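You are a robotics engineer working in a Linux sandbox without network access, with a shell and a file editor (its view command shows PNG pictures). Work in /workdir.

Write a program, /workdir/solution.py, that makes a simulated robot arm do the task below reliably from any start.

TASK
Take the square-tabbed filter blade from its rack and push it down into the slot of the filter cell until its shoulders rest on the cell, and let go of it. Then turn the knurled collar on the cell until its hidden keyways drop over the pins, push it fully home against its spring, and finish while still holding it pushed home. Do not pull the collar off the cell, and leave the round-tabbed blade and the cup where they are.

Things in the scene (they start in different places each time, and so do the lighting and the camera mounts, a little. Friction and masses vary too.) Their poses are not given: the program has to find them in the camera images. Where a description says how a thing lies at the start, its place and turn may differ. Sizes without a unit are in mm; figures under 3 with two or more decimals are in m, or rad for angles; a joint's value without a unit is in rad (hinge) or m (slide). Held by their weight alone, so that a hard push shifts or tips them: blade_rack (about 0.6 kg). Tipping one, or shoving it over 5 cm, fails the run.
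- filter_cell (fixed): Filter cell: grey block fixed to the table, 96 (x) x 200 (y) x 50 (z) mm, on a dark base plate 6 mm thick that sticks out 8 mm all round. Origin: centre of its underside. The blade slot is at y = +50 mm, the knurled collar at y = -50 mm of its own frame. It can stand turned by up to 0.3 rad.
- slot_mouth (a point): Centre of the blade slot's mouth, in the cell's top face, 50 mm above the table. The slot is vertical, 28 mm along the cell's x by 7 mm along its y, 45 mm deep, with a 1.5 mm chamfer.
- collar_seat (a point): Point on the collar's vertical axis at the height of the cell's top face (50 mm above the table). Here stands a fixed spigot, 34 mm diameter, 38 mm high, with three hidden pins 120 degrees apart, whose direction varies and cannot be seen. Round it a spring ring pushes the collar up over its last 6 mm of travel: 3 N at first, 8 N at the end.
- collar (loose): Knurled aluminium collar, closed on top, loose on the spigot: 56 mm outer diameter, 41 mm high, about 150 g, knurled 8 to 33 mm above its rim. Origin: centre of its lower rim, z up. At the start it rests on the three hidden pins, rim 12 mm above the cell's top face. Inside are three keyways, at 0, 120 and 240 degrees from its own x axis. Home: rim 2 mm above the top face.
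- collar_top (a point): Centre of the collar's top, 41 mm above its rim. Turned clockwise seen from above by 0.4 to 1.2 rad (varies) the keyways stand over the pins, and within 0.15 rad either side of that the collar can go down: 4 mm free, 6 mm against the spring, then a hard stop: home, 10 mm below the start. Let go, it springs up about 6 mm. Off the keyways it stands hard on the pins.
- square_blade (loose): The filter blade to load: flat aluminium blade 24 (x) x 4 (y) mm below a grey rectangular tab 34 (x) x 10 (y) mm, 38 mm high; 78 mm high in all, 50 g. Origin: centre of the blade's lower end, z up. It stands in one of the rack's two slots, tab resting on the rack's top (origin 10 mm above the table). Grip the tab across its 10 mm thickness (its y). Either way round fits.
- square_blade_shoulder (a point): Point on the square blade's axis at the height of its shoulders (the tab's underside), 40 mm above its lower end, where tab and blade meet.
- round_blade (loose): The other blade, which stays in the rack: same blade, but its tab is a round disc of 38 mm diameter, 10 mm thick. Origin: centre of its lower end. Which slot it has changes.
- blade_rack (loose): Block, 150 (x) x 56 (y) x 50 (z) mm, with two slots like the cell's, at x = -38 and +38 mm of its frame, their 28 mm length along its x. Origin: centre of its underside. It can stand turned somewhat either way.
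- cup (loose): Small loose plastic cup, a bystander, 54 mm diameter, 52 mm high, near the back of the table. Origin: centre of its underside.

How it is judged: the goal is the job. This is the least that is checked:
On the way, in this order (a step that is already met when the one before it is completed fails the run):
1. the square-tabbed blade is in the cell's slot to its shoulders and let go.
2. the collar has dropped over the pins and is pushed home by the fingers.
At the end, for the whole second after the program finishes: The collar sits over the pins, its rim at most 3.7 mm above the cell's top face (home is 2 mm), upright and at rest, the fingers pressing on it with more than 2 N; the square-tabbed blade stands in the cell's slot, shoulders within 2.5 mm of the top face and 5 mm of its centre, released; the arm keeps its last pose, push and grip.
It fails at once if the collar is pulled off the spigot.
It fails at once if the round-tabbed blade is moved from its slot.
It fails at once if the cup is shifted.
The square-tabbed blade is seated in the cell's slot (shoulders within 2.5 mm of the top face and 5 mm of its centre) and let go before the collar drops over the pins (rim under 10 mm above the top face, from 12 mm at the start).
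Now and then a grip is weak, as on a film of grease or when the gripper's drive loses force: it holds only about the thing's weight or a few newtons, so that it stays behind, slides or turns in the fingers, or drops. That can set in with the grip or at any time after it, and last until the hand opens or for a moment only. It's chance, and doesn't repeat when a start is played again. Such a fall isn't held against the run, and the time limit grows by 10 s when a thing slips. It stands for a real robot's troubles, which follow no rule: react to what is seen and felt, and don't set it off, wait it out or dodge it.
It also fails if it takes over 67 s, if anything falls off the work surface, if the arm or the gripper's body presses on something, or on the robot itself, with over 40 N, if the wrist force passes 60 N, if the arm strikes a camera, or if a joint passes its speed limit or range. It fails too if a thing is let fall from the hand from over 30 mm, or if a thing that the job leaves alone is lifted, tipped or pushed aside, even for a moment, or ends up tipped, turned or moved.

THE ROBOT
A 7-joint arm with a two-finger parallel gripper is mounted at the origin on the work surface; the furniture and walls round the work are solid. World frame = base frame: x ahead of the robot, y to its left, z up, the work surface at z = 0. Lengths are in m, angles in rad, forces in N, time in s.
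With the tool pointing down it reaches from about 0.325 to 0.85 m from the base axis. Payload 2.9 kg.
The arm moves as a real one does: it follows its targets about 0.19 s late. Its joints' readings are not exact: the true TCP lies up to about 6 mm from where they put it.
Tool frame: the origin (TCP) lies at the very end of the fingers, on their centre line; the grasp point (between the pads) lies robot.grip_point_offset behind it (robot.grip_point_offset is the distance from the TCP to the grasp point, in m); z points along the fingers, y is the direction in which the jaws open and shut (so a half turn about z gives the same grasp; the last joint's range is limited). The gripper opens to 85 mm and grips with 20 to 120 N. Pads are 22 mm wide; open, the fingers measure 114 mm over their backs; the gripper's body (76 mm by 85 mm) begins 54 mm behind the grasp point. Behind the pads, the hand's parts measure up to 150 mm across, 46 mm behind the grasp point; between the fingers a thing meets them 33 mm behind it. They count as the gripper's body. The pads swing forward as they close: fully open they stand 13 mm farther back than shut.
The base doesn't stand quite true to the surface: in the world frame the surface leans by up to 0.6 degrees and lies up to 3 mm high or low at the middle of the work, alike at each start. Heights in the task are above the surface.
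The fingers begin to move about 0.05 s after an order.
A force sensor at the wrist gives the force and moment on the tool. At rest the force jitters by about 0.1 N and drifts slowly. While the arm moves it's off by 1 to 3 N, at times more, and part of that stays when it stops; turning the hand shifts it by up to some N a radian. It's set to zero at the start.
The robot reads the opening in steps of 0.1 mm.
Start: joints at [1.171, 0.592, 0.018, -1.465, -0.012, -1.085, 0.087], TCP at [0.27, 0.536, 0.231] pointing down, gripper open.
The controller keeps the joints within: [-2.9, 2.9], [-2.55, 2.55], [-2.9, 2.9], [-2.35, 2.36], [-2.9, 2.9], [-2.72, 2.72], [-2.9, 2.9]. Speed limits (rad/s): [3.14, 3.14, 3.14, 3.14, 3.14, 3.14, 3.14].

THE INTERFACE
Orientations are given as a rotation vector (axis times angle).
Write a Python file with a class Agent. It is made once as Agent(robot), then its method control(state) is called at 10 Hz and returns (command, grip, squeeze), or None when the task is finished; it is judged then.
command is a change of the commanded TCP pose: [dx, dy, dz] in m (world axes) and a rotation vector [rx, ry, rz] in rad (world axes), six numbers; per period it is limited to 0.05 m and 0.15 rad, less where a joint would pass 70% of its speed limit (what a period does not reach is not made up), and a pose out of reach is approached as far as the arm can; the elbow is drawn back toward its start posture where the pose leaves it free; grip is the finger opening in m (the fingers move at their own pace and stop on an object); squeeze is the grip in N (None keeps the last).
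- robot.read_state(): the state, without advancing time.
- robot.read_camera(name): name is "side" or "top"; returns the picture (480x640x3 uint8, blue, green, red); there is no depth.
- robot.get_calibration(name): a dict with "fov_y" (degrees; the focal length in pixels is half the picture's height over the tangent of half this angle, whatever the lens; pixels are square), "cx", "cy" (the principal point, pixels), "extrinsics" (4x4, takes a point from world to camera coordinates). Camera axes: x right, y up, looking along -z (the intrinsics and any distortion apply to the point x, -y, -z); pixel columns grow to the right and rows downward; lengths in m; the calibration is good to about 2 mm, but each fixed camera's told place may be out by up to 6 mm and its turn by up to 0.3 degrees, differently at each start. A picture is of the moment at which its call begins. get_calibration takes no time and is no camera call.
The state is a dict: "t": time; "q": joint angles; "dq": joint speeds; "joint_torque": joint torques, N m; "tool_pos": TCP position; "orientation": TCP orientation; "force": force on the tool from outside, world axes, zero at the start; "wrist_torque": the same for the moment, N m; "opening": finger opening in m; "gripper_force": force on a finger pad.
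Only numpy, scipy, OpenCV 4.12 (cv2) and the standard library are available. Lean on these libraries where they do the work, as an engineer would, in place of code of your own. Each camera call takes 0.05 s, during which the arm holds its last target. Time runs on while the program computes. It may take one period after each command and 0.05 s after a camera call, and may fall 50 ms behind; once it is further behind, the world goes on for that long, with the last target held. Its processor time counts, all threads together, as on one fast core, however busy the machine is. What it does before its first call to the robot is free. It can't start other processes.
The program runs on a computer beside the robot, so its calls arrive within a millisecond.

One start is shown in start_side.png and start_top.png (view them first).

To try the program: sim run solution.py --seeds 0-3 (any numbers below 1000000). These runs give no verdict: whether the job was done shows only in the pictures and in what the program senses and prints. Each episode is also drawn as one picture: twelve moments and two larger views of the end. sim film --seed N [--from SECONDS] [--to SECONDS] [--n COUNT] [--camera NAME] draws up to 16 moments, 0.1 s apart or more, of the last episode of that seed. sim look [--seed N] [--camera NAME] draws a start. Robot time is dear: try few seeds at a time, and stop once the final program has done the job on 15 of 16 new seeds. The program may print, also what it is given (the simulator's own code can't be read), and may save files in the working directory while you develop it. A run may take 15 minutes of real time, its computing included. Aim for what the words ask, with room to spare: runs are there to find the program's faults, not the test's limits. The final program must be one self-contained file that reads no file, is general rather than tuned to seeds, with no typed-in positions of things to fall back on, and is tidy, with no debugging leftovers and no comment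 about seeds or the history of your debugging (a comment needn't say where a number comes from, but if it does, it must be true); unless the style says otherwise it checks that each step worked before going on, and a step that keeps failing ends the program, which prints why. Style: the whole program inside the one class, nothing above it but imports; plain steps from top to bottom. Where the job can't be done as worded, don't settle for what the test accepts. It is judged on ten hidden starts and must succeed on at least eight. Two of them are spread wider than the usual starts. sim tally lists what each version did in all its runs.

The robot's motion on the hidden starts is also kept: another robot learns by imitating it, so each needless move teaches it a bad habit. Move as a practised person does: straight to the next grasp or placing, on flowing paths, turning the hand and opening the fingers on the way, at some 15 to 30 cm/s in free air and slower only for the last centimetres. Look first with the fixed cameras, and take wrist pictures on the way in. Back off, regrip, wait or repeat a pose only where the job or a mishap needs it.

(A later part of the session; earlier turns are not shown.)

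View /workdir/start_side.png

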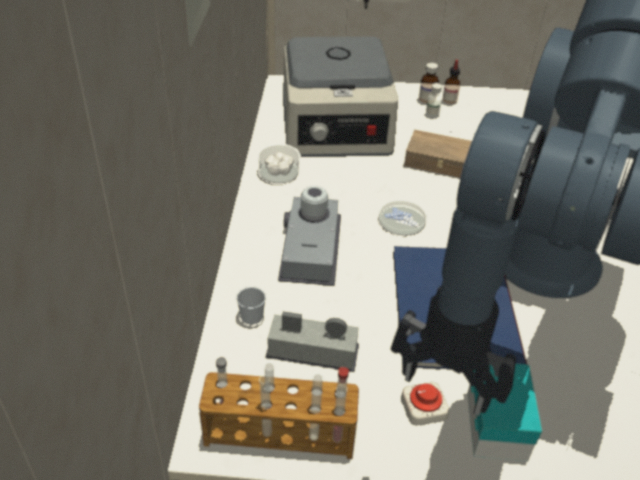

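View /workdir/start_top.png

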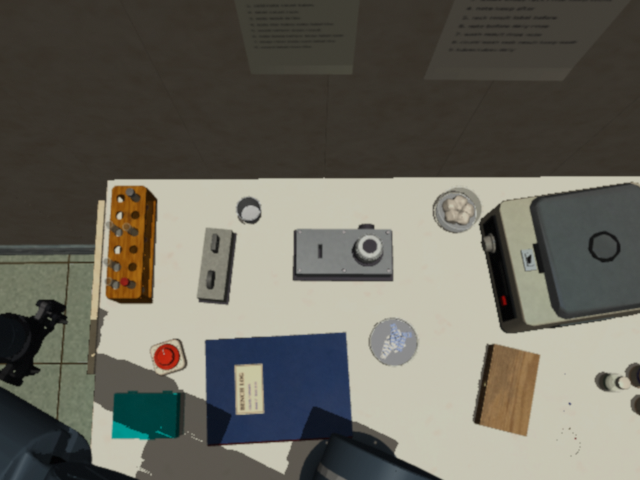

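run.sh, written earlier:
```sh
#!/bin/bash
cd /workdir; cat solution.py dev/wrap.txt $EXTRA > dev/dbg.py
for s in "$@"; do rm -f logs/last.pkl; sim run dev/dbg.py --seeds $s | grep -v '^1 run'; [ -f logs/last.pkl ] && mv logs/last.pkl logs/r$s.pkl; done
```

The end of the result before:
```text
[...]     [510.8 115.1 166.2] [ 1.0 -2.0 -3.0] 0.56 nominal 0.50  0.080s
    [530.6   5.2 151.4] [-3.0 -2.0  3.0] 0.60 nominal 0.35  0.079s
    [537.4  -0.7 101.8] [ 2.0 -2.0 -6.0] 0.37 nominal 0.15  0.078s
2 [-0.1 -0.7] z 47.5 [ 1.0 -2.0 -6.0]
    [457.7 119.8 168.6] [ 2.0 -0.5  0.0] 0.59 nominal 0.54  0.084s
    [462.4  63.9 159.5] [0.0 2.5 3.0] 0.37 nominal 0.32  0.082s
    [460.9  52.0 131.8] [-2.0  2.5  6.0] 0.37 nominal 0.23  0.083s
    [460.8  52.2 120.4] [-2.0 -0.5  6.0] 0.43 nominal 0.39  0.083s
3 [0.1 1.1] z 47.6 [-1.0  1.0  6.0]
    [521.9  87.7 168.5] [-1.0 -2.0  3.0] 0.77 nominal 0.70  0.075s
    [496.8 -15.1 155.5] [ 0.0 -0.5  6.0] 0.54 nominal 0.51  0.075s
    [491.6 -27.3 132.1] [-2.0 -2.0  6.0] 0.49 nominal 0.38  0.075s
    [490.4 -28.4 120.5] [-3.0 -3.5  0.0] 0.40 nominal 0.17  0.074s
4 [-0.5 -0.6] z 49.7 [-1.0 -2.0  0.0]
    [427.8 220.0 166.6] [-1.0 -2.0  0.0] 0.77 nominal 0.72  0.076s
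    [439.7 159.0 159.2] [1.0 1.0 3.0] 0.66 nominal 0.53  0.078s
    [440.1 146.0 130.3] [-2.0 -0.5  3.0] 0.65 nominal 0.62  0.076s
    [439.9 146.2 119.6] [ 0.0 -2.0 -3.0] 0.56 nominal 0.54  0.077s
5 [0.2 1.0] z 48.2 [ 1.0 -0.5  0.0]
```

```bash
cd /workdir && cat -n solution.py
```

```bash
cd /workdir && cat dev/run.sh dev/wrap.txt dev/sum.py dev/show.py dev/est2.py; sim tally
```

```text
     1	import cv2
     2	import numpy as np
     3	from scipy.interpolate import BPoly
     4	from scipy.ndimage import distance_transform_edt
     5	from scipy.optimize import least_squares
     6	from scipy.spatial.transform import Rotation
     7	
     8	
     9	class Agent:
    10	    """Loads the square-tabbed blade into the filter cell, then turns the collar and holds it home.
    11	
    12	    Shapes are in mm in their own frames; everything else is in m, rad, N and s.
    13	    """
    14	
    15	    PERIOD = 0.1
    16	    UP = np.array([0.0, 0.0, 1.0])
    17	    START_TARGET = np.array([0.270, 0.536, 0.231])   # the controller's target before any command
    18	    TOP = 0.050             # top faces of the cell and the rack
    19	    TAB_GRIP = 0.010        # TCP above the blade's shoulders
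    20	    BLADE = 0.040           # blade's length below its shoulders
    21	    COLLAR_GRIP = 0.021     # TCP above the cell's top face when taking the collar
    22	    RIM = 171               # mm from the TCP to where the blue wrist meets the black gripper
    23	    PIVOT = 24              # mm from the blade's shoulders to the middle of the grip
    24	    BLADE_POSES = np.mgrid[-4:4.1:1, -5:26:1.5, -0.36:0.37:0.03].reshape(3, -1).T    # across, down (mm), tilt
    25	    BLUR = {"top": 0.75, "side": 1.1}
    26	
    27	    class Failed(Exception):
    28	        pass
    29	
    30	    def __init__(self, robot):
    31	        cv2.setNumThreads(1)
    32	        self.robot = robot
    33	        self.state = robot.read_state()
    34	        self.cameras = {name: self.camera_matrix(robot.get_calibration(name)) for name in self.BLUR}
    35	        self.target = self.START_TARGET.copy()
    36	        self.attitude = Rotation.from_rotvec(self.state["orientation"])
    37	        self.yaw = self.attitude.as_euler("xyz")[2]
    38	        self.speed = 0.0
    39	        self.grip, self.squeeze = 0.085, 25.0
    40	        self.unloaded = [self.state]
    41	        self.sensor_bias = np.zeros(3)
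    42	        self.thing_sightings, self.hand_sightings, self.touches, self.blade_scores = [], [], [], []
    43	        self.steps = self.job()
    44	
    45	    def control(self, state):
    46	        self.state = state
    47	        try:
    48	            return next(self.steps, None)
    49	        except self.Failed as why:
    50	            print("Stopped:", why)
    51	            return None
    52	
    53	    # ---------------------------------------------------------------- the job
    54	
    55	    def job(self):
    56	        self.survey()
    57	        yield from self.take_blade()
    58	        yield from self.carry_blade()
    59	        yield from self.insert_blade()
    60	        yield from self.seat_collar()
    61	
    62	    def survey(self):
    63	        """Find the cell, the rack, the square tab and the hand in both cameras."""
    64	        shots = {name: self.shoot(name) for name in self.cameras}
    65	        grey = {name: np.float32(image.mean(2)) for name, (_, image) in shots.items()}
    66	        cell, rack = self.search_blocks(shots["top"][1])
    67	        cell = self.fit("top", grey["top"], self.cell_faces(), cell)
    68	        rack = self.fit("top", grey["top"], self.rack_faces(), rack)
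    69	
    70	        outline = [self.pixels("side", self.place(face, cell)) for face in self.cell_faces()]
    71	        shift, _ = self.match_silhouette(grey["side"], outline, [], 16)
    72	        middle = np.r_[cell[:2], self.TOP]
    73	        moved = self.on_plane("side", self.pixels("side", middle) + shift, self.TOP) - middle
    74	        side_cell = self.fit("side", grey["side"], self.cell_faces(), cell + moved)
    75	        side_rack = rack + (side_cell - cell) * [1, 1, 0]
    76	        side_rack = self.fit("side", grey["side"], self.rack_faces(), side_rack)
    77	        self.tab_x = self.pick_square_tab(grey["side"], side_rack)
    78	        side_rack = self.fit("side", grey["side"], self.rack_faces(self.tab_x), side_rack)
    79	
    80	        self.yaws = {"cell": (cell[2] + side_cell[2]) / 2, "rack": (rack[2] + side_rack[2]) / 2}
    81	        self.guess = {"cell": cell[:2], "rack": rack[:2]}
    82	        for camera, thing, pose in (("top", "cell", cell), ("top", "rack", rack),
    83	                                    ("side", "cell", side_cell), ("side", "rack", side_rack)):
    84	            self.thing_sightings.append((camera, thing, self.pixels(camera, np.r_[pose[:2], self.TOP])))
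    85	        self.errors = np.zeros(31)
    86	        self.adjust()
    87	        for name, (state, image) in shots.items():
    88	            self.sight_hand(name, state, image, 12)
    89	        self.adjust()
    90	
    91	    def take_blade(self):
    92	        """Grip the square tab and draw the blade straight up out of the rack."""
    93	        tab = lambda height: self.locate("rack", self.tab_x / 1000, 0.0, height)
    94	        self.grip = 0.030
    95	        above = tab(0.085)
    96	        yield from self.glide([above + 0.085 * self.UP, above], self.yaws["rack"], end_speed=0.10,
    97	                              looks={0.45: "top", 0.65: "top", 0.8: "side", 0.95: "side"})
    98	        for _ in range(4):
    99	            yield from self.glide([tab(0.050)], speed=0.10, end_speed=0.08, looks={0.9: "side"})
   100	            yield from self.glide([tab(self.TAB_GRIP + 0.004)], speed=0.08, end_speed=0.01, acceleration=0.15)
   101	            self.grip = 0.018
   102	            yield from self.glide([tab(self.TAB_GRIP)], speed=0.01)
   103	            grasp = self.target.copy()
   104	            self.tare()
   105	            if not (yield from self.close_on(0.010, rise=0.005)):
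   106	                raise self.Failed("the square tab is not between the fingers")
   107	            self.hang = self.height() - tab(0.0)[2]
   108	            self.speed = 0.0
   109	            yield from self.glide([grasp + 0.050 * self.UP], speed=0.07, end_speed=0.07, acceleration=0.15)
   110	            yield from self.glide([grasp + 0.070 * self.UP], end_speed=0.15)
   111	            if self.holding(0.010):
   112	                return
   113	            self.grip = 0.030
   114	        raise self.Failed("the blade keeps slipping out of the fingers")
   115	
   116	    def carry_blade(self):
   117	        above = self.locate("cell", 0.0, 0.050, self.hang + self.BLADE + 0.040)
   118	        yield from self.glide([self.target + 0.04 * self.UP, above + 0.04 * self.UP, above], self.yaws["cell"],
   119	                              end_speed=0.07, looks={0.75: "side", 0.99: "side"})
   120	        if not self.holding(0.010):
   121	            raise self.Failed("the blade was dropped")
   122	
   123	    def insert_blade(self):
   124	        """Lower the blade into the slot, feeling for the mouth if it lands beside it, and let go."""
   125	        slot = lambda height: self.locate("cell", aim[0], 0.050 + aim[1], self.hang + height)
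   126	        aim = (0.0, 0.0)
   127	        yield from self.glide([slot(self.BLADE + 0.016)], speed=0.07, end_speed=0.018, acceleration=0.15,
   128	                              looks={0.6: "side", 0.99: "side"})
   129	        self.tare()
   130	        for aim in np.array([(0, 0), (0, 2.5), (0, -2.5), (3, 0), (-3, 0), (0, 5), (0, -5)]) / 1000:
   131	            yield from self.glide([slot(self.BLADE + 0.008)], speed=0.018, end_speed=0.018)
   132	            self.ease_grip()
   133	            if (yield from self.descend(slot(self.BLADE - 0.009), 0.018, 6.0)):
   134	                break
   135	            yield self.send((self.height() + 0.005 - self.target[2]) * self.UP)
   136	            self.grip = 0.0
   137	            yield from self.wait(0.4)
   138	        else:
   139	            raise self.Failed("the blade does not find the slot")
   140	        yield from self.descend(slot(0.003), 0.05, 35.0, end_speed=0.010)
   141	        felt = not (yield from self.descend(slot(-0.006), 0.010, 4.0))
   142	        if not self.holding(0.010) or self.height() > slot(0.003)[2]:
   143	            raise self.Failed("the blade is not down to its shoulders")
   144	        if felt and not aim.any():
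   145	            self.touches.append(self.state["tool_pos"] - self.hang * self.UP)
   146	            self.adjust()
   147	        self.grip = 0.035
   148	        yield self.send((self.height() + 0.002 - self.target[2]) * self.UP)
   149	
   150	    def seat_collar(self):
   151	        """Grip the collar, turn it onto the keyways and hold it home; take it afresh if it slips."""
   152	        collar = lambda height: self.locate("cell", 0.0, -0.050, height)
   153	        yield from self.glide([self.target + 0.040 * self.UP], end_speed=0.18)
   154	        self.grip = 0.075
   155	        above = collar(0.065)
   156	        yield from self.glide([self.target + 0.04 * self.UP, above + 0.035 * self.UP, above], end_speed=0.09,
   157	                              looks={0.9: "side"})
   158	        yield from self.glide([collar(0.050)], speed=0.09, end_speed=0.08, looks={0.9: "side"})
   159	        yield from self.glide([collar(self.COLLAR_GRIP + 0.004)], speed=0.08, end_speed=0.01, acceleration=0.15)
   160	        for _ in range(3):
   161	            self.grip = 0.064
   162	            yield from self.glide([collar(self.COLLAR_GRIP)], speed=0.01)
   163	            self.tare()
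   164	            if not (yield from self.close_on(0.056)):
   165	                raise self.Failed("the collar is not between the fingers")
   166	            self.ease_grip()
   167	            home = yield from self.turn_collar()
   168	            if home is not None and (yield from self.push_collar(home)):
   169	                return
   170	            self.grip = 0.070
   171	            yield self.send((self.height() - self.target[2]) * self.UP)
   172	            yield from self.glide([collar(self.COLLAR_GRIP + 0.006)], self.yaws["cell"], speed=0.015)
   173	        raise self.Failed("the collar does not go home")
   174	
   175	    def turn_collar(self):
   176	        """Press the collar on its pins and turn it until it sinks. Returns the TCP height of home, or None."""
   177	        first_yaw, rate = self.yaw, 0.0
   178	        rest, on_pins = self.height(), []
   179	        for _ in range(70):
   180	            load = self.force()[2]
   181	            if load > 9.0:
   182	                on_pins.append(self.height())
   183	                rest = max(on_pins[-5:])
   184	            if rest - self.height() > 0.0012 and load < 6.0:
   185	                return rest - (0.010 if on_pins else 0.006)     # a collar that dropped earlier rests on the spring
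   186	            if first_yaw - self.yaw > 1.7:
   187	                break
   188	            rate = min(rate + 0.06, 0.45) if on_pins and load > 4.0 else 0.0
   189	            yield self.send(self.press(14.0), -rate * self.PERIOD)
   190	        return None
   191	
   192	    def push_collar(self, home):
   193	        """Push the collar down its spring; True once it stands steadily on the hard stop."""
   194	        yield from self.descend(np.array([0.0, 0.0, home + 0.0035]), 0.010, 11.0)
   195	        loads = []
   196	        while len(loads) < 45 and self.height() > home - 0.004:
   197	            loads.append(self.force()[2])
   198	            recent = loads[-4:]
   199	            if len(loads) > 4 and 11.0 < min(recent) and max(recent) < min(35.0, min(recent) + 4.0):
   200	                return self.height() < home + 0.0012
   201	            yield self.send(self.press(18.0))
   202	        return False
   203	
   204	    # ---------------------------------------------------------------- moving and feeling
   205	
   206	    def send(self, shift=(0.0, 0.0, 0.0), turn=0.0):
   207	        """One period's command, with the hand kept pointing down."""
   208	        self.target = self.target + shift
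   209	        self.yaw += turn
   210	        self.speed = np.linalg.norm(shift) / self.PERIOD
   211	        attitude = Rotation.from_euler("xyz", [np.pi, 0.0, self.yaw])
   212	        rotation = (attitude * self.attitude.inv()).as_rotvec()
   213	        self.attitude = attitude
   214	        return np.r_[shift, rotation], self.grip, self.squeeze
   215	
   216	    def next_speed(self, remaining, speed, end_speed, acceleration):
   217	        gain = acceleration * self.PERIOD
   218	        braking = np.sqrt((end_speed + gain / 2) ** 2 + 2 * acceleration * remaining) - gain
   219	        return min(speed, self.speed + gain, max(braking, end_speed, 0.01))
   220	
   221	    def glide(self, points, yaw=None, speed=0.28, end_speed=0.0, acceleration=0.45, looks=()):
   222	        """Follow a Bezier curve through free air; looks maps shares of the way to cameras."""
   223	        curve = BPoly(np.array([self.target, *points])[:, None], [0, 1])(np.linspace(0, 1, 200))
   224	        along = np.r_[0, np.cumsum(np.linalg.norm(np.diff(curve, axis=0), axis=1))]
   225	        first_yaw, last_yaw = self.yaw, self.yaw if yaw is None else yaw
   226	        looks, done = dict(looks), 0.0
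   227	        while done < along[-1]:
   228	            left = along[-1] - done
   229	            pace = self.next_speed(left, speed, end_speed, acceleration)
   230	            done = along[-1] if left < 1.3 * pace * self.PERIOD else done + pace * self.PERIOD
   231	            share = done / along[-1]
   232	            point = [np.interp(done, along, axis) for axis in curve.T]
   233	            heading = np.interp(share, [0.0, 0.92], [first_yaw, last_yaw])
   234	            yield self.send(point - self.target, heading - self.yaw)
   235	            self.speed = pace
   236	            for due in [due for due in looks if due <= share]:
   237	                self.look(looks.pop(due))
   238	
   239	    def descend(self, goal, speed, limit, end_speed=None):
   240	        """Go down to the goal's height, yielding sideways. False if stopped by the force limit."""
   241	        while self.target[2] > goal[2]:
   242	            if self.force()[2] > limit:
   243	                return False
   244	            pace = self.next_speed(self.target[2] - goal[2], speed, end_speed or speed, 0.15)
   245	            yield self.send(self.give_way() - pace * self.PERIOD * self.UP)
   246	            self.speed = pace
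   247	        return True
   248	
   249	    def give_way(self):
   250	        """The sideways step that eases a sideways force."""
   251	        push = self.force() * [1, 1, 0]
   252	        size = np.linalg.norm(push) + 1e-9
   253	        return push / size * np.clip((size - 1.2) * 4e-5, 0.0, 0.0005)
   254	
   255	    def press(self, load):
   256	        """The step toward pressing down with the load; it eases off faster than it bears down."""
   257	        excess = self.force()[2] - load
   258	        return self.give_way() + np.clip(2e-5 * excess + 4e-5 * max(excess - 8.0, 0.0), -0.0003, 0.0015) * self.UP
< truncated lines 259-393 >
...os(tilt) + z * np.sin(tilt), y,
   394	                          z * np.cos(tilt) - x * np.sin(tilt) - self.PIVOT + 1000 * self.hang]).T
   395	        colour = np.float32(image)
   396	        slopes = [self.gradient(colour.mean(2)), self.gradient(cv2.GaussianBlur(colour[..., 0] - colour[..., 2], (0, 0), 1.0))]
   397	        self.blade_scores.append(self.edge_support(slopes, self.hand_pixels("side", state, moved)).mean(1))
   398	
   399	    # ---------------------------------------------------------------- camera geometry
   400	
   401	    @staticmethod
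   402	    def camera_matrix(calibration):
   403	        focal = 240 / np.tan(np.radians(calibration["fov_y"]) / 2)
   404	        inner = np.array([[focal, 0, calibration["cx"]], [0, focal, calibration["cy"]], [0, 0, 1]])
   405	        return inner @ np.diag([1.0, -1.0, -1.0]) @ np.asarray(calibration["extrinsics"])[:3]
   406	
   407	    def pixels(self, camera, points):
   408	        matrix = self.cameras[camera]
   409	        scaled = points @ matrix[:, :3].T + matrix[:, 3]
   410	        return scaled[..., :2] / scaled[..., 2:]
   411	
   412	    def eye(self, camera):
   413	        return -np.linalg.solve(self.cameras[camera][:, :3], self.cameras[camera][:, 3])
   414	
   415	    def on_plane(self, camera, pixel, height):
   416	        eye, ray = self.eye(camera), np.linalg.solve(self.cameras[camera][:, :3], np.r_[pixel, 1.0])
   417	        return eye + ray * (height - eye[2]) / ray[2]
   418	
   419	    @staticmethod
   420	    def turn(yaw):
   421	        return np.array([[np.cos(yaw), -np.sin(yaw), 0], [np.sin(yaw), np.cos(yaw), 0], [0, 0, 1]])
   422	
   423	    def place(self, shape, pose):
   424	        """World points of a shape standing at pose (x, y, yaw)."""
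   425	        return shape @ self.turn(pose[2]).T / 1000 + [pose[0], pose[1], 0.0]
   426	
   427	    # ---------------------------------------------------------------- shapes
   428	
   429	    @staticmethod
   430	    def box(half_x, half_y, bottom, top, x=0.0, y=0.0):
   431	        """The four sides and the top of a box, each anticlockwise seen from outside."""
   432	        corners = np.array([[x + i * half_x, y + j * half_y, z] for i in (-1, 1) for j in (-1, 1) for z in (bottom, top)])
   433	        return [corners[face] for face in ([0, 1, 3, 2], [4, 6, 7, 5], [0, 4, 5, 1], [2, 3, 7, 6], [1, 5, 7, 3])]
   434	
   435	    @staticmethod
   436	    def circle(radius, y, z):
   437	        angles = np.linspace(0, 2 * np.pi, 24, endpoint=False)
   438	        return np.c_[radius * np.cos(angles), y + radius * np.sin(angles), np.full(24, z)]
   439	
   440	    def round_tab_face(self, x, y):
   441	        return self.circle(19, 0, y)[::-1, [0, 2, 1]] + [x, 0, 71]
   442	
   443	    def cell_faces(self):
   444	        """Convex patches, in painting order: base plate, block, slot, spring ring, collar."""
   445	        ring = lambda radius, z: self.circle(radius, -50, z)
   446	        return (self.box(55.5, 107.5, 0, 6) + self.box(48, 100, 6, 50) + self.box(14, 3.7, 50, 50, y=50)[4:]
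   447	                + [ring(33, 50), np.r_[ring(28, 62), ring(28, 98)], np.r_[ring(28, 98), ring(23, 103)], ring(13.5, 103)])
   448	
   449	    def rack_faces(self, tab_x=None):
   450	        faces = self.box(78.5, 31.5, 0, 3) + self.box(75, 28, 3, 50)
   451	        if tab_x is not None:
   452	            front, back = self.round_tab_face(-tab_x, 5), self.round_tab_face(-tab_x, -5)
   453	            faces += self.box(17, 5, 50, 88, x=tab_x) + [np.r_[front, back], front]
   454	        return faces
   455	
   456	    def hand_parts(self, opening):
   457	        """Convex parts of the gripper in the tool frame; each finger is a four-bar linkage."""
   458	        def pin(centre, radius, half_length):
   459	            rim = self.circle(radius, 0, 0)[::2, :2] + centre
   460	            return np.vstack([np.c_[np.full(len(rim), x), rim] for x in (-half_length, half_length)])
   461	
   462	        half = 500 * opening
   463	        link = np.array([half - 5.7, np.sqrt(57.5 ** 2 - (half - 5.7) ** 2)])
   464	        swing = self.turn(np.arctan2(link[1], link[0]) - np.arctan2(44, 37))[:2, :2]
   465	        inner_root, outer_root = np.array([13.2, -101.7]), np.array([30.6, -107.7])
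   466	        inner_end, elbow = inner_root + link, outer_root + swing @ [31.5, -4.1]
   467	        outer_end, tip = inner_end + [18, -6.5], inner_end[1] + 44.5
   468	        finger = [np.r_[pin(inner_root, 5.8, 12.6), pin(inner_end, 5.8, 12.6)],
   469	                  np.r_[pin(outer_root, 6, 3.5), pin(elbow, 6, 3.5)],
   470	                  np.r_[pin(elbow, 5.8, 12), pin(outer_end, 5.8, 12)],
   471	                  np.r_[pin(outer_end, 4.9, 6.7), pin(inner_end, 4.9, 6.7)],
   472	                  np.r_[pin(inner_end, 5.6, 6.7), pin([half + 8.4, tip - 8.5], 4, 6.7)],
   473	                  np.vstack(self.box(11, 1, tip - 37.5, tip, y=half + 1))]
   474	        body = [np.r_[self.circle(37.5, 0, -172), self.circle(37.5, 0, -133), [[0, -38, -89], [0, 38, -89]]],
   475	                np.vstack(self.box(16.8, 26.6, -133, -80))]
   476	        return body + finger + [part * [1, -1, 1] for part in finger]
   477	
   478	    # ---------------------------------------------------------------- image matching
   479	
   480	    @staticmethod
   481	    def gradient(image):
   482	        return np.dstack([cv2.Sobel(image, -1, 1, 0), cv2.Sobel(image, -1, 0, 1)]) / 8
   483	
   484	    @staticmethod
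   485	    def paint(canvas, patches, shades, corner, scale):
   486	        """Paint the hulls of pixel point sets on a canvas that is an enlarged part of the picture."""
   487	        for patch, shade in zip(patches, shades):
   488	            hull = cv2.convexHull(np.int32(((patch - corner + 0.5) * scale - 0.5) * 16))
   489	            cv2.fillConvexPoly(canvas, hull, float(shade), cv2.LINE_8, 4)
   490	        return canvas
   491	
   492	    def search_blocks(self, image):
   493	        """Rough poses of the cell and the rack: the grey rectangles of their sizes seen from above."""
   494	        step, size = 0.002, np.array([300, 440])
   495	        grey = np.float32(image.mean(2))
   496	        tint = image / np.median(image[grey > np.percentile(grey, 85)], axis=0)
   497	        layers = np.float32(np.dstack([np.log(grey + 20), np.ptp(tint, axis=2) / (tint.max(2) + 0.1)]))
   498	        best = {"cell": (0.0, None), "rack": (0.0, None)}
   499	        for yaw in np.arange(-1.15, 1.16, 0.05):
   500	            axes = self.turn(yaw)[:, :2] * step
   501	            corner = np.array([0.5, 0.08, self.TOP]) - axes @ size / 2
   502	            warp = self.cameras["top"] @ np.vstack([np.c_[axes, corner], [0, 0, 1]])
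   503	            flat, colour = cv2.split(cv2.warpPerspective(layers, warp, size, flags=cv2.INTER_LINEAR | cv2.WARP_INVERSE_MAP))
   504	            slope = np.abs(self.gradient(flat)) / 0.08
   505	            lean = slope[..., 0] - slope[..., 1]
   506	            for thing, width, length, most_yaw in (("cell", 48, 100, 0.7), ("rack", 75, 28, 1.2)):
   507	                if abs(yaw) > most_yaw:
   508	                    continue
   509	                across = cv2.blur(np.clip(lean, 0, 1), (1, length - 3))
   510	                along = cv2.blur(np.clip(-lean, 0, 1), (width - 3, 1))
   511	                edges = (np.roll(across, width // 2, 1) * np.roll(across, -width // 2, 1)
   512	                         * np.roll(along, length // 2, 0) * np.roll(along, -length // 2, 0))
   513	                score = np.sqrt(np.sqrt(np.maximum(edges, 0))) - cv2.blur(colour, (width, length))
   514	                if thing == "cell":
   515	                    slot = cv2.blur(flat, (14, 11)) - cv2.blur(flat, (14, 3))
   516	                    score += np.roll(np.clip(slot, 0, 0.3), -25, 0)
   517	                _, value, _, spot = cv2.minMaxLoc(score)
   518	                if value > best[thing][0]:
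   519	                    best[thing] = value, np.r_[(corner + axes @ spot)[:2], yaw]
   520	        for thing, (value, _) in best.items():
   521	            if value < 0.35:
   522	                raise self.Failed(f"the {thing} is not to be seen")
   523	        return best["cell"][1], best["rack"][1]
   524	
   525	    def fit(self, camera, grey, faces, pose, scale=3):
   526	        """Refine a pose by drawing the faces, in the shades that suit best, over the picture."""
   527	        def shown(face):
   528	            points = self.place(face, pose)
   529	            return len(face) > 24 or np.cross(points[1] - points[0], points[2] - points[1]) @ (self.eye(camera) - points[0]) > 0
   530	
   531	        faces = [face for face in faces if shown(face)]
   532	        points, cuts = np.vstack(faces), np.cumsum([len(face) for face in faces])[:-1]
   533	        patches = lambda pose: np.split(self.pixels(camera, self.place(points, pose)), cuts)
   534	        nudges = np.diag([0.001, 0.001, 0.012])
   535	        for _ in range(2):
   536	            spread = np.vstack(patches(pose))
   537	            low, high = np.int32(np.maximum(spread.min(0) - 8, 0)), np.int32(spread.max(0) + 9)
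   538	            seen = grey[low[1]:high[1], low[0]:high[0]]
   539	            shrink = lambda big: cv2.GaussianBlur(cv2.resize(big, seen.shape[::-1], interpolation=cv2.INTER_AREA),
   540	                                                  (0, 0), self.BLUR[camera])
   541	            labels = np.zeros(np.array(seen.shape) * scale, np.float32)
   542	            self.paint(labels, patches(pose), range(1, len(faces) + 1), low, scale)
   543	            cover = np.dstack([shrink(np.float32(labels == k + 1)) for k in range(len(faces))])
   544	            region = cv2.dilate(np.uint8(cover.sum(2) > 0.3), np.ones((5, 5))) > 0
   545	            behind = seen[tuple(distance_transform_edt(region, return_distances=False, return_indices=True))]
   546	            mix, wanted = cover[region], (seen - behind * (1 - cover.sum(2)))[region]
   547	            weights = np.ones(len(mix))
   548	            for _ in range(3):
   549	                shades = np.linalg.solve(mix.T * weights @ mix + 0.05 * np.eye(len(faces)), mix.T * weights @ wanted + 3)
   550	                weights = 1 / (1 + ((mix @ shades - wanted) / 8) ** 2)
   551	            shades = np.clip(shades, 10, 250)
   552	            backdrop = cv2.resize(behind, labels.shape[::-1], interpolation=cv2.INTER_NEAREST)
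   553	            misfit = lambda pose: np.float64(shrink(self.paint(backdrop.copy(), patches(pose), shades, low, scale)) - seen)[region]
   554	            slopes = lambda pose: np.transpose([(misfit(pose + d) - misfit(pose - d)) / (2 * d.sum()) for d in nudges])
   555	            pose = least_squares(misfit, pose, slopes, loss="soft_l1", f_scale=6, x_scale=nudges.sum(0),
   556	                                 ftol=1e-3, max_nfev=8).x
   557	        return pose
   558	
   559	    def match_silhouette(self, grey, patches, hidden, reach, scale=4):
   560	        """The pixel shift that lays an outline on a dark thing, and how well it fits (0 to 1)."""
   561	        spread = np.vstack(patches)
   562	        low = np.int32(np.floor(spread.min(0))) - 4
   563	        size = np.int32(spread.max(0)) + 6 - low
   564	
   565	        def mask(patches):
   566	            big = self.paint(np.zeros(size[::-1] * scale, np.float32), patches, np.ones(len(patches)), low, scale)
   567	            return cv2.resize(big, size, interpolation=cv2.INTER_AREA)
   568	
   569	        template = -self.gradient(mask(patches)) * (1 - cv2.dilate(mask(hidden), np.ones((5, 5))))[..., None]
   570	        edges = self.gradient(cv2.getRectSubPix(grey, size + 2 * reach, low + (size - 1) / 2))
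   571	        edges /= np.linalg.norm(edges, axis=2, keepdims=True) + 12
   572	        score = cv2.matchTemplate(edges, template, cv2.TM_CCORR) / np.linalg.norm(template, axis=2).sum()
   573	        _, quality, _, spot = cv2.minMaxLoc(cv2.resize(score, None, fx=10, fy=10, interpolation=cv2.INTER_LANCZOS4))
   574	        return (np.array(spot) + 0.5) / 10 - 0.5 - reach, quality
   575	
   576	    def match_blue_edge(self, image, line):
   577	        """The pixel shift that lays a line on the lower edge of a blue area."""
   578	        blue = cv2.GaussianBlur(np.clip(np.float32(image[..., 0]) - image[..., 2], -8, 30), (0, 0), 0.8)
   579	        normals = np.gradient(line, axis=0)[:, ::-1] * [1, -1]
   580	        normals *= -np.sign(normals[:, 1].sum())
   581	        shifts = np.mgrid[-3:3.01:0.125, -3:3.01:0.125].reshape(2, -1).T
   582	        slopes = cv2.remap(self.gradient(blue), np.float32(line + shifts[:, None]), None, cv2.INTER_CUBIC)
   583	        return shifts[(slopes * normals).sum((1, 2)).argmax()]
   584	
   585	    @staticmethod
   586	    def edge_support(gradients, lines):
   587	        """How well pixel polylines (..., points, 2) run along edges of either polarity."""
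   588	        ahead = np.diff(lines, axis=-2)
   589	        ahead /= np.linalg.norm(ahead, axis=-1, keepdims=True)
   590	        spots = np.float32(lines[..., 1:, :] + lines[..., :-1, :]) / 2
   591	        slopes = np.array([cv2.remap(gradient, spots.reshape(len(spots), -1, 2), None, cv2.INTER_LINEAR).reshape(spots.shape)
   592	                           for gradient in gradients])
   593	        lengthwise, total = ((slopes * ahead).sum(-1) ** 2).sum(0), (slopes ** 2).sum((0, -1))
   594	        return ((total - 3 * lengthwise) / (total + 3.0 ** 2)).mean(-1)
   595	
   596	    def pick_square_tab(self, grey, rack):
   597	        """The rack slot (its x) whose tab has straight edges while the other one's are round."""
   598	        slopes = [self.gradient(grey)]
   599	        shifts = np.stack(np.meshgrid(*[np.linspace(-1.5, 1.5, 7)] * 2), -1).reshape(-1, 1, 2)
   600	
   601	        def support(lines):
   602	            drawn = [self.pixels("side", self.place(line, rack)) + shifts for line in lines]
   603	            return np.mean([self.edge_support(slopes, line) for line in drawn], axis=0).max()
   604	
   605	        def squareness(x):
   606	            far = 5 * np.sign(self.turn(rack[2])[:, 0] @ (self.eye("side") - self.place(np.array([x, 0, 0]), rack)))
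   607	            square = [np.linspace([x - 16, y, 88], [x + 16, y, 88], 9) for y in (-5, 5)]
   608	            square += [np.linspace([x + dx, y, 60], [x + dx, y, 87], 9) for dx, y in ((-17, far), (17, -far))]
   609	            back, front = self.round_tab_face(x, -5), self.round_tab_face(x, 5)
   610	            rim = lambda face, start: np.roll(face, -start, axis=0)[:7]
   611	            return support(square) - support([back[13:22], front[13:22], rim(front if far > 0 else back, 8),
   612	                                              rim(back if far > 0 else front, 20)])
   613	
   614	        self.margin = squareness(38) - squareness(-38)
   615	        return 38 if self.margin > 0 else -38
```

```text
#!/bin/bash
cd /workdir; cat solution.py dev/wrap.txt $EXTRA > dev/dbg.py
for s in "$@"; do rm -f logs/last.pkl; sim run dev/dbg.py --seeds $s | grep -v '^1 run'; [ -f logs/last.pkl ] && mv logs/last.pkl logs/r$s.pkl; done


import pickle
Base = Agent
class Agent(Base):
    def __init__(s, robot):
        s.L=[]; s.pics=[]; s.ev=[]
        super().__init__(robot)
    def shoot(s, camera):
        r=super().shoot(camera); s.pics.append((camera,)+r); return r
    def sight_hand(s, camera, state, *a):
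        r=super().sight_hand(camera, state, *a); s.ev.append((state['t'],'sight %s at %s: %s %.2f'%(camera,(state['tool_pos']*1e3).round(),*r))); return r
    def control(s, st):
        c=super().control(st)
        names=[];g=s.steps
        while g is not None and getattr(g,'gi_frame',None): names.append(g.gi_code.co_name); g=g.gi_yieldfrom
        s.L.append(dict(st,target=s.target.copy(),yaw=s.yaw,F=s.force(),grip=s.grip,ph='/'.join(names[1:])))
        if c is None:
            keep={k:v for k,v in s.__dict__.items() if k not in('robot','steps')}
            pickle.dump(keep,open('/workdir/logs/last.pkl','wb'))
        return c
import pickle,sys,numpy as np
sys.path.insert(0,'.');from solution import Agent
np.set_printoptions(precision=1,suppress=True,linewidth=200,floatmode='fixed')
for s in sys.argv[1:]:
    d=pickle.load(open(f'logs/r{s}.pkl','rb'));L=d['L'];a=Agent.__new__(Agent);a.__dict__.update(d)
    ph=lambda k:[l for l in L if k in l['ph']]
    pk=lambda k:(np.abs([l['F'] for l in ph(k)]).max(0) if ph(k) else None)
    i=max(i for i,l in enumerate(L) if l['ph']=='take_blade/close_on');lift=[l for l in L[i:i+25] if l['ph'].startswith(('take','carry')) and l['tool_pos'][2]<L[i]['tool_pos'][2]+.04]
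    out=['s'+s,'T%.1f'%L[-1]['t'],'lift err',np.abs([l['tool_pos'][:2]-L[i]['tool_pos'][:2] for l in lift]).max(0)*1e3,'F',np.abs([l['F'] for l in lift]).max(0),'ins',pk('insert_blade/desc')]
    if d['touches']:out+=['dz %.1f'%((d['touches'][0][2]+d['hang']-L[i+1]['tool_pos'][2])*1e3)]
    T=ph('turn_collar')
    if T:
        out+=['turn',pk('turn_collar'),'%.2f'%(T[0]['yaw']-T[-1]['yaw']),'push',pk('push_collar'),'end F%.1f g%.0f travel %.1f'%(L[-1]['F'][2],L[-1]['gripper_force'],(T[2]['tool_pos'][2]-L[-1]['tool_pos'][2])*1e3),'axis err',(np.mean([l['tool_pos'] for l in T[-8:]+L[-5:]],0)-a.locate('cell',0,-.05,0))[:2]*1e3,'retries',sum(1 for p,q in zip(L,L[1:]) if q['ph'].endswith(('close_on','wait')) and p['ph']!=q['ph'])-2]
    print(*out)
import pickle,sys,numpy as np
np.set_printoptions(precision=1,suppress=True,linewidth=200,floatmode='fixed')
d=pickle.load(open(f'logs/r{sys.argv[1]}.pkl','rb'));a,b=(map(float,sys.argv[2:4]) if len(sys.argv)>2 else (0,99))
ev=list(d['ev']);from scipy.spatial.transform import Rotation
for l in d['L']:
    while ev and ev[0][0]<=l['t']:
        e=ev.pop(0)
        if a<=e[0]<=b:print('   ',e[1])
    if a<=l['t']<=b:print('%.1f'%l['t'],l['ph'][:22],l['tool_pos']*1e3,(l['tool_pos']-l['target'])*1e3,'F',l['F'],'y%.2f tz%.2f o%.1f g%.0f'%(Rotation.from_rotvec(l['orientation']).as_euler('xyz')[2],l['wrist_torque'][2],l['opening']*1e3,l['gripper_force']))
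import sys,time;sys.path.insert(0,'dev');from est import *
cv2.setNumThreads(1)
def redo(a,upto=99,blade=False):
    a.hand_sightings=[];a.touches=[];a.errors=np.zeros(len(a.errors));a.adjust();a.blade_scores=[]
    for k,(n,st,im) in enumerate(a.pics[:upto]):
        if st['tool_pos'][2]<.09:continue
        a.sight_hand(n,st,im,12 if k<2 else 5)
        if k:a.adjust()
        if blade and abs(st['opening']-.01)<.003:
            t=time.time();a.sight_blade(st,im);sc=a.blade_scores[-1];i=sc.argmax();n0=np.abs(a.BLADE_POSES/[1,1,.03]).sum(1).argmin();print('   ',st['tool_pos']*1e3,a.BLADE_POSES[i]*[1,1,100],'%.2f nominal %.2f  %.3fs'%(sc[i],sc[n0],time.time()-t))
if __name__=='__main__':
  for s in sys.argv[1:]:
    a=load(s);redo(a,blade=True);print(s,(a.locate('cell',0,-.05,0)[:2]-a.truth)*1e3,'z %.1f'%(a.locate('cell',0,-.05,0)[2]*1e3),a.BLADE_POSES[np.sum(a.blade_scores[-3:],0).argmax()]*[1,1,100])
version 1, dev/grab.py: 40 runs, on seeds 0-39; peak wrist force 0 N, highest fall 0 mm, largest shift of a thing to be left alone 0 mm
version 2, dev/ex1.py: 1 runs, on seeds 0; peak wrist force 23 N, highest fall 0 mm, largest shift of a thing to be left alone 0 mm
version 3, dev/ex2.py: 1 runs, on seeds 10; peak wrist force 1 N, highest fall 0 mm, largest shift of a thing to be left alone 0 mm
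version 4, dev/dbg.py: 1 runs, on seeds 0; peak wrist force 60 N, highest fall 0 mm, largest shift of a thing to be left alone 3 mm
version 5, dev/dbg.py: 3 runs, on seeds 1-3; peak wrist force 57 N, highest fall 17 mm, largest shift of a thing to be left alone 3 mm
version 6, dev/dbg.py: 1 runs, on seeds 2; peak wrist force 33 N, highest fall 0 mm, largest shift of a thing to be left alone 4 mm
version 7, dev/dbg.py: 4 runs, on seeds 1,3-5; peak wrist force 51 N, highest fall 0 mm, largest shift of a thing to be left alone 2 mm
The program as it stands hasn't run.
```

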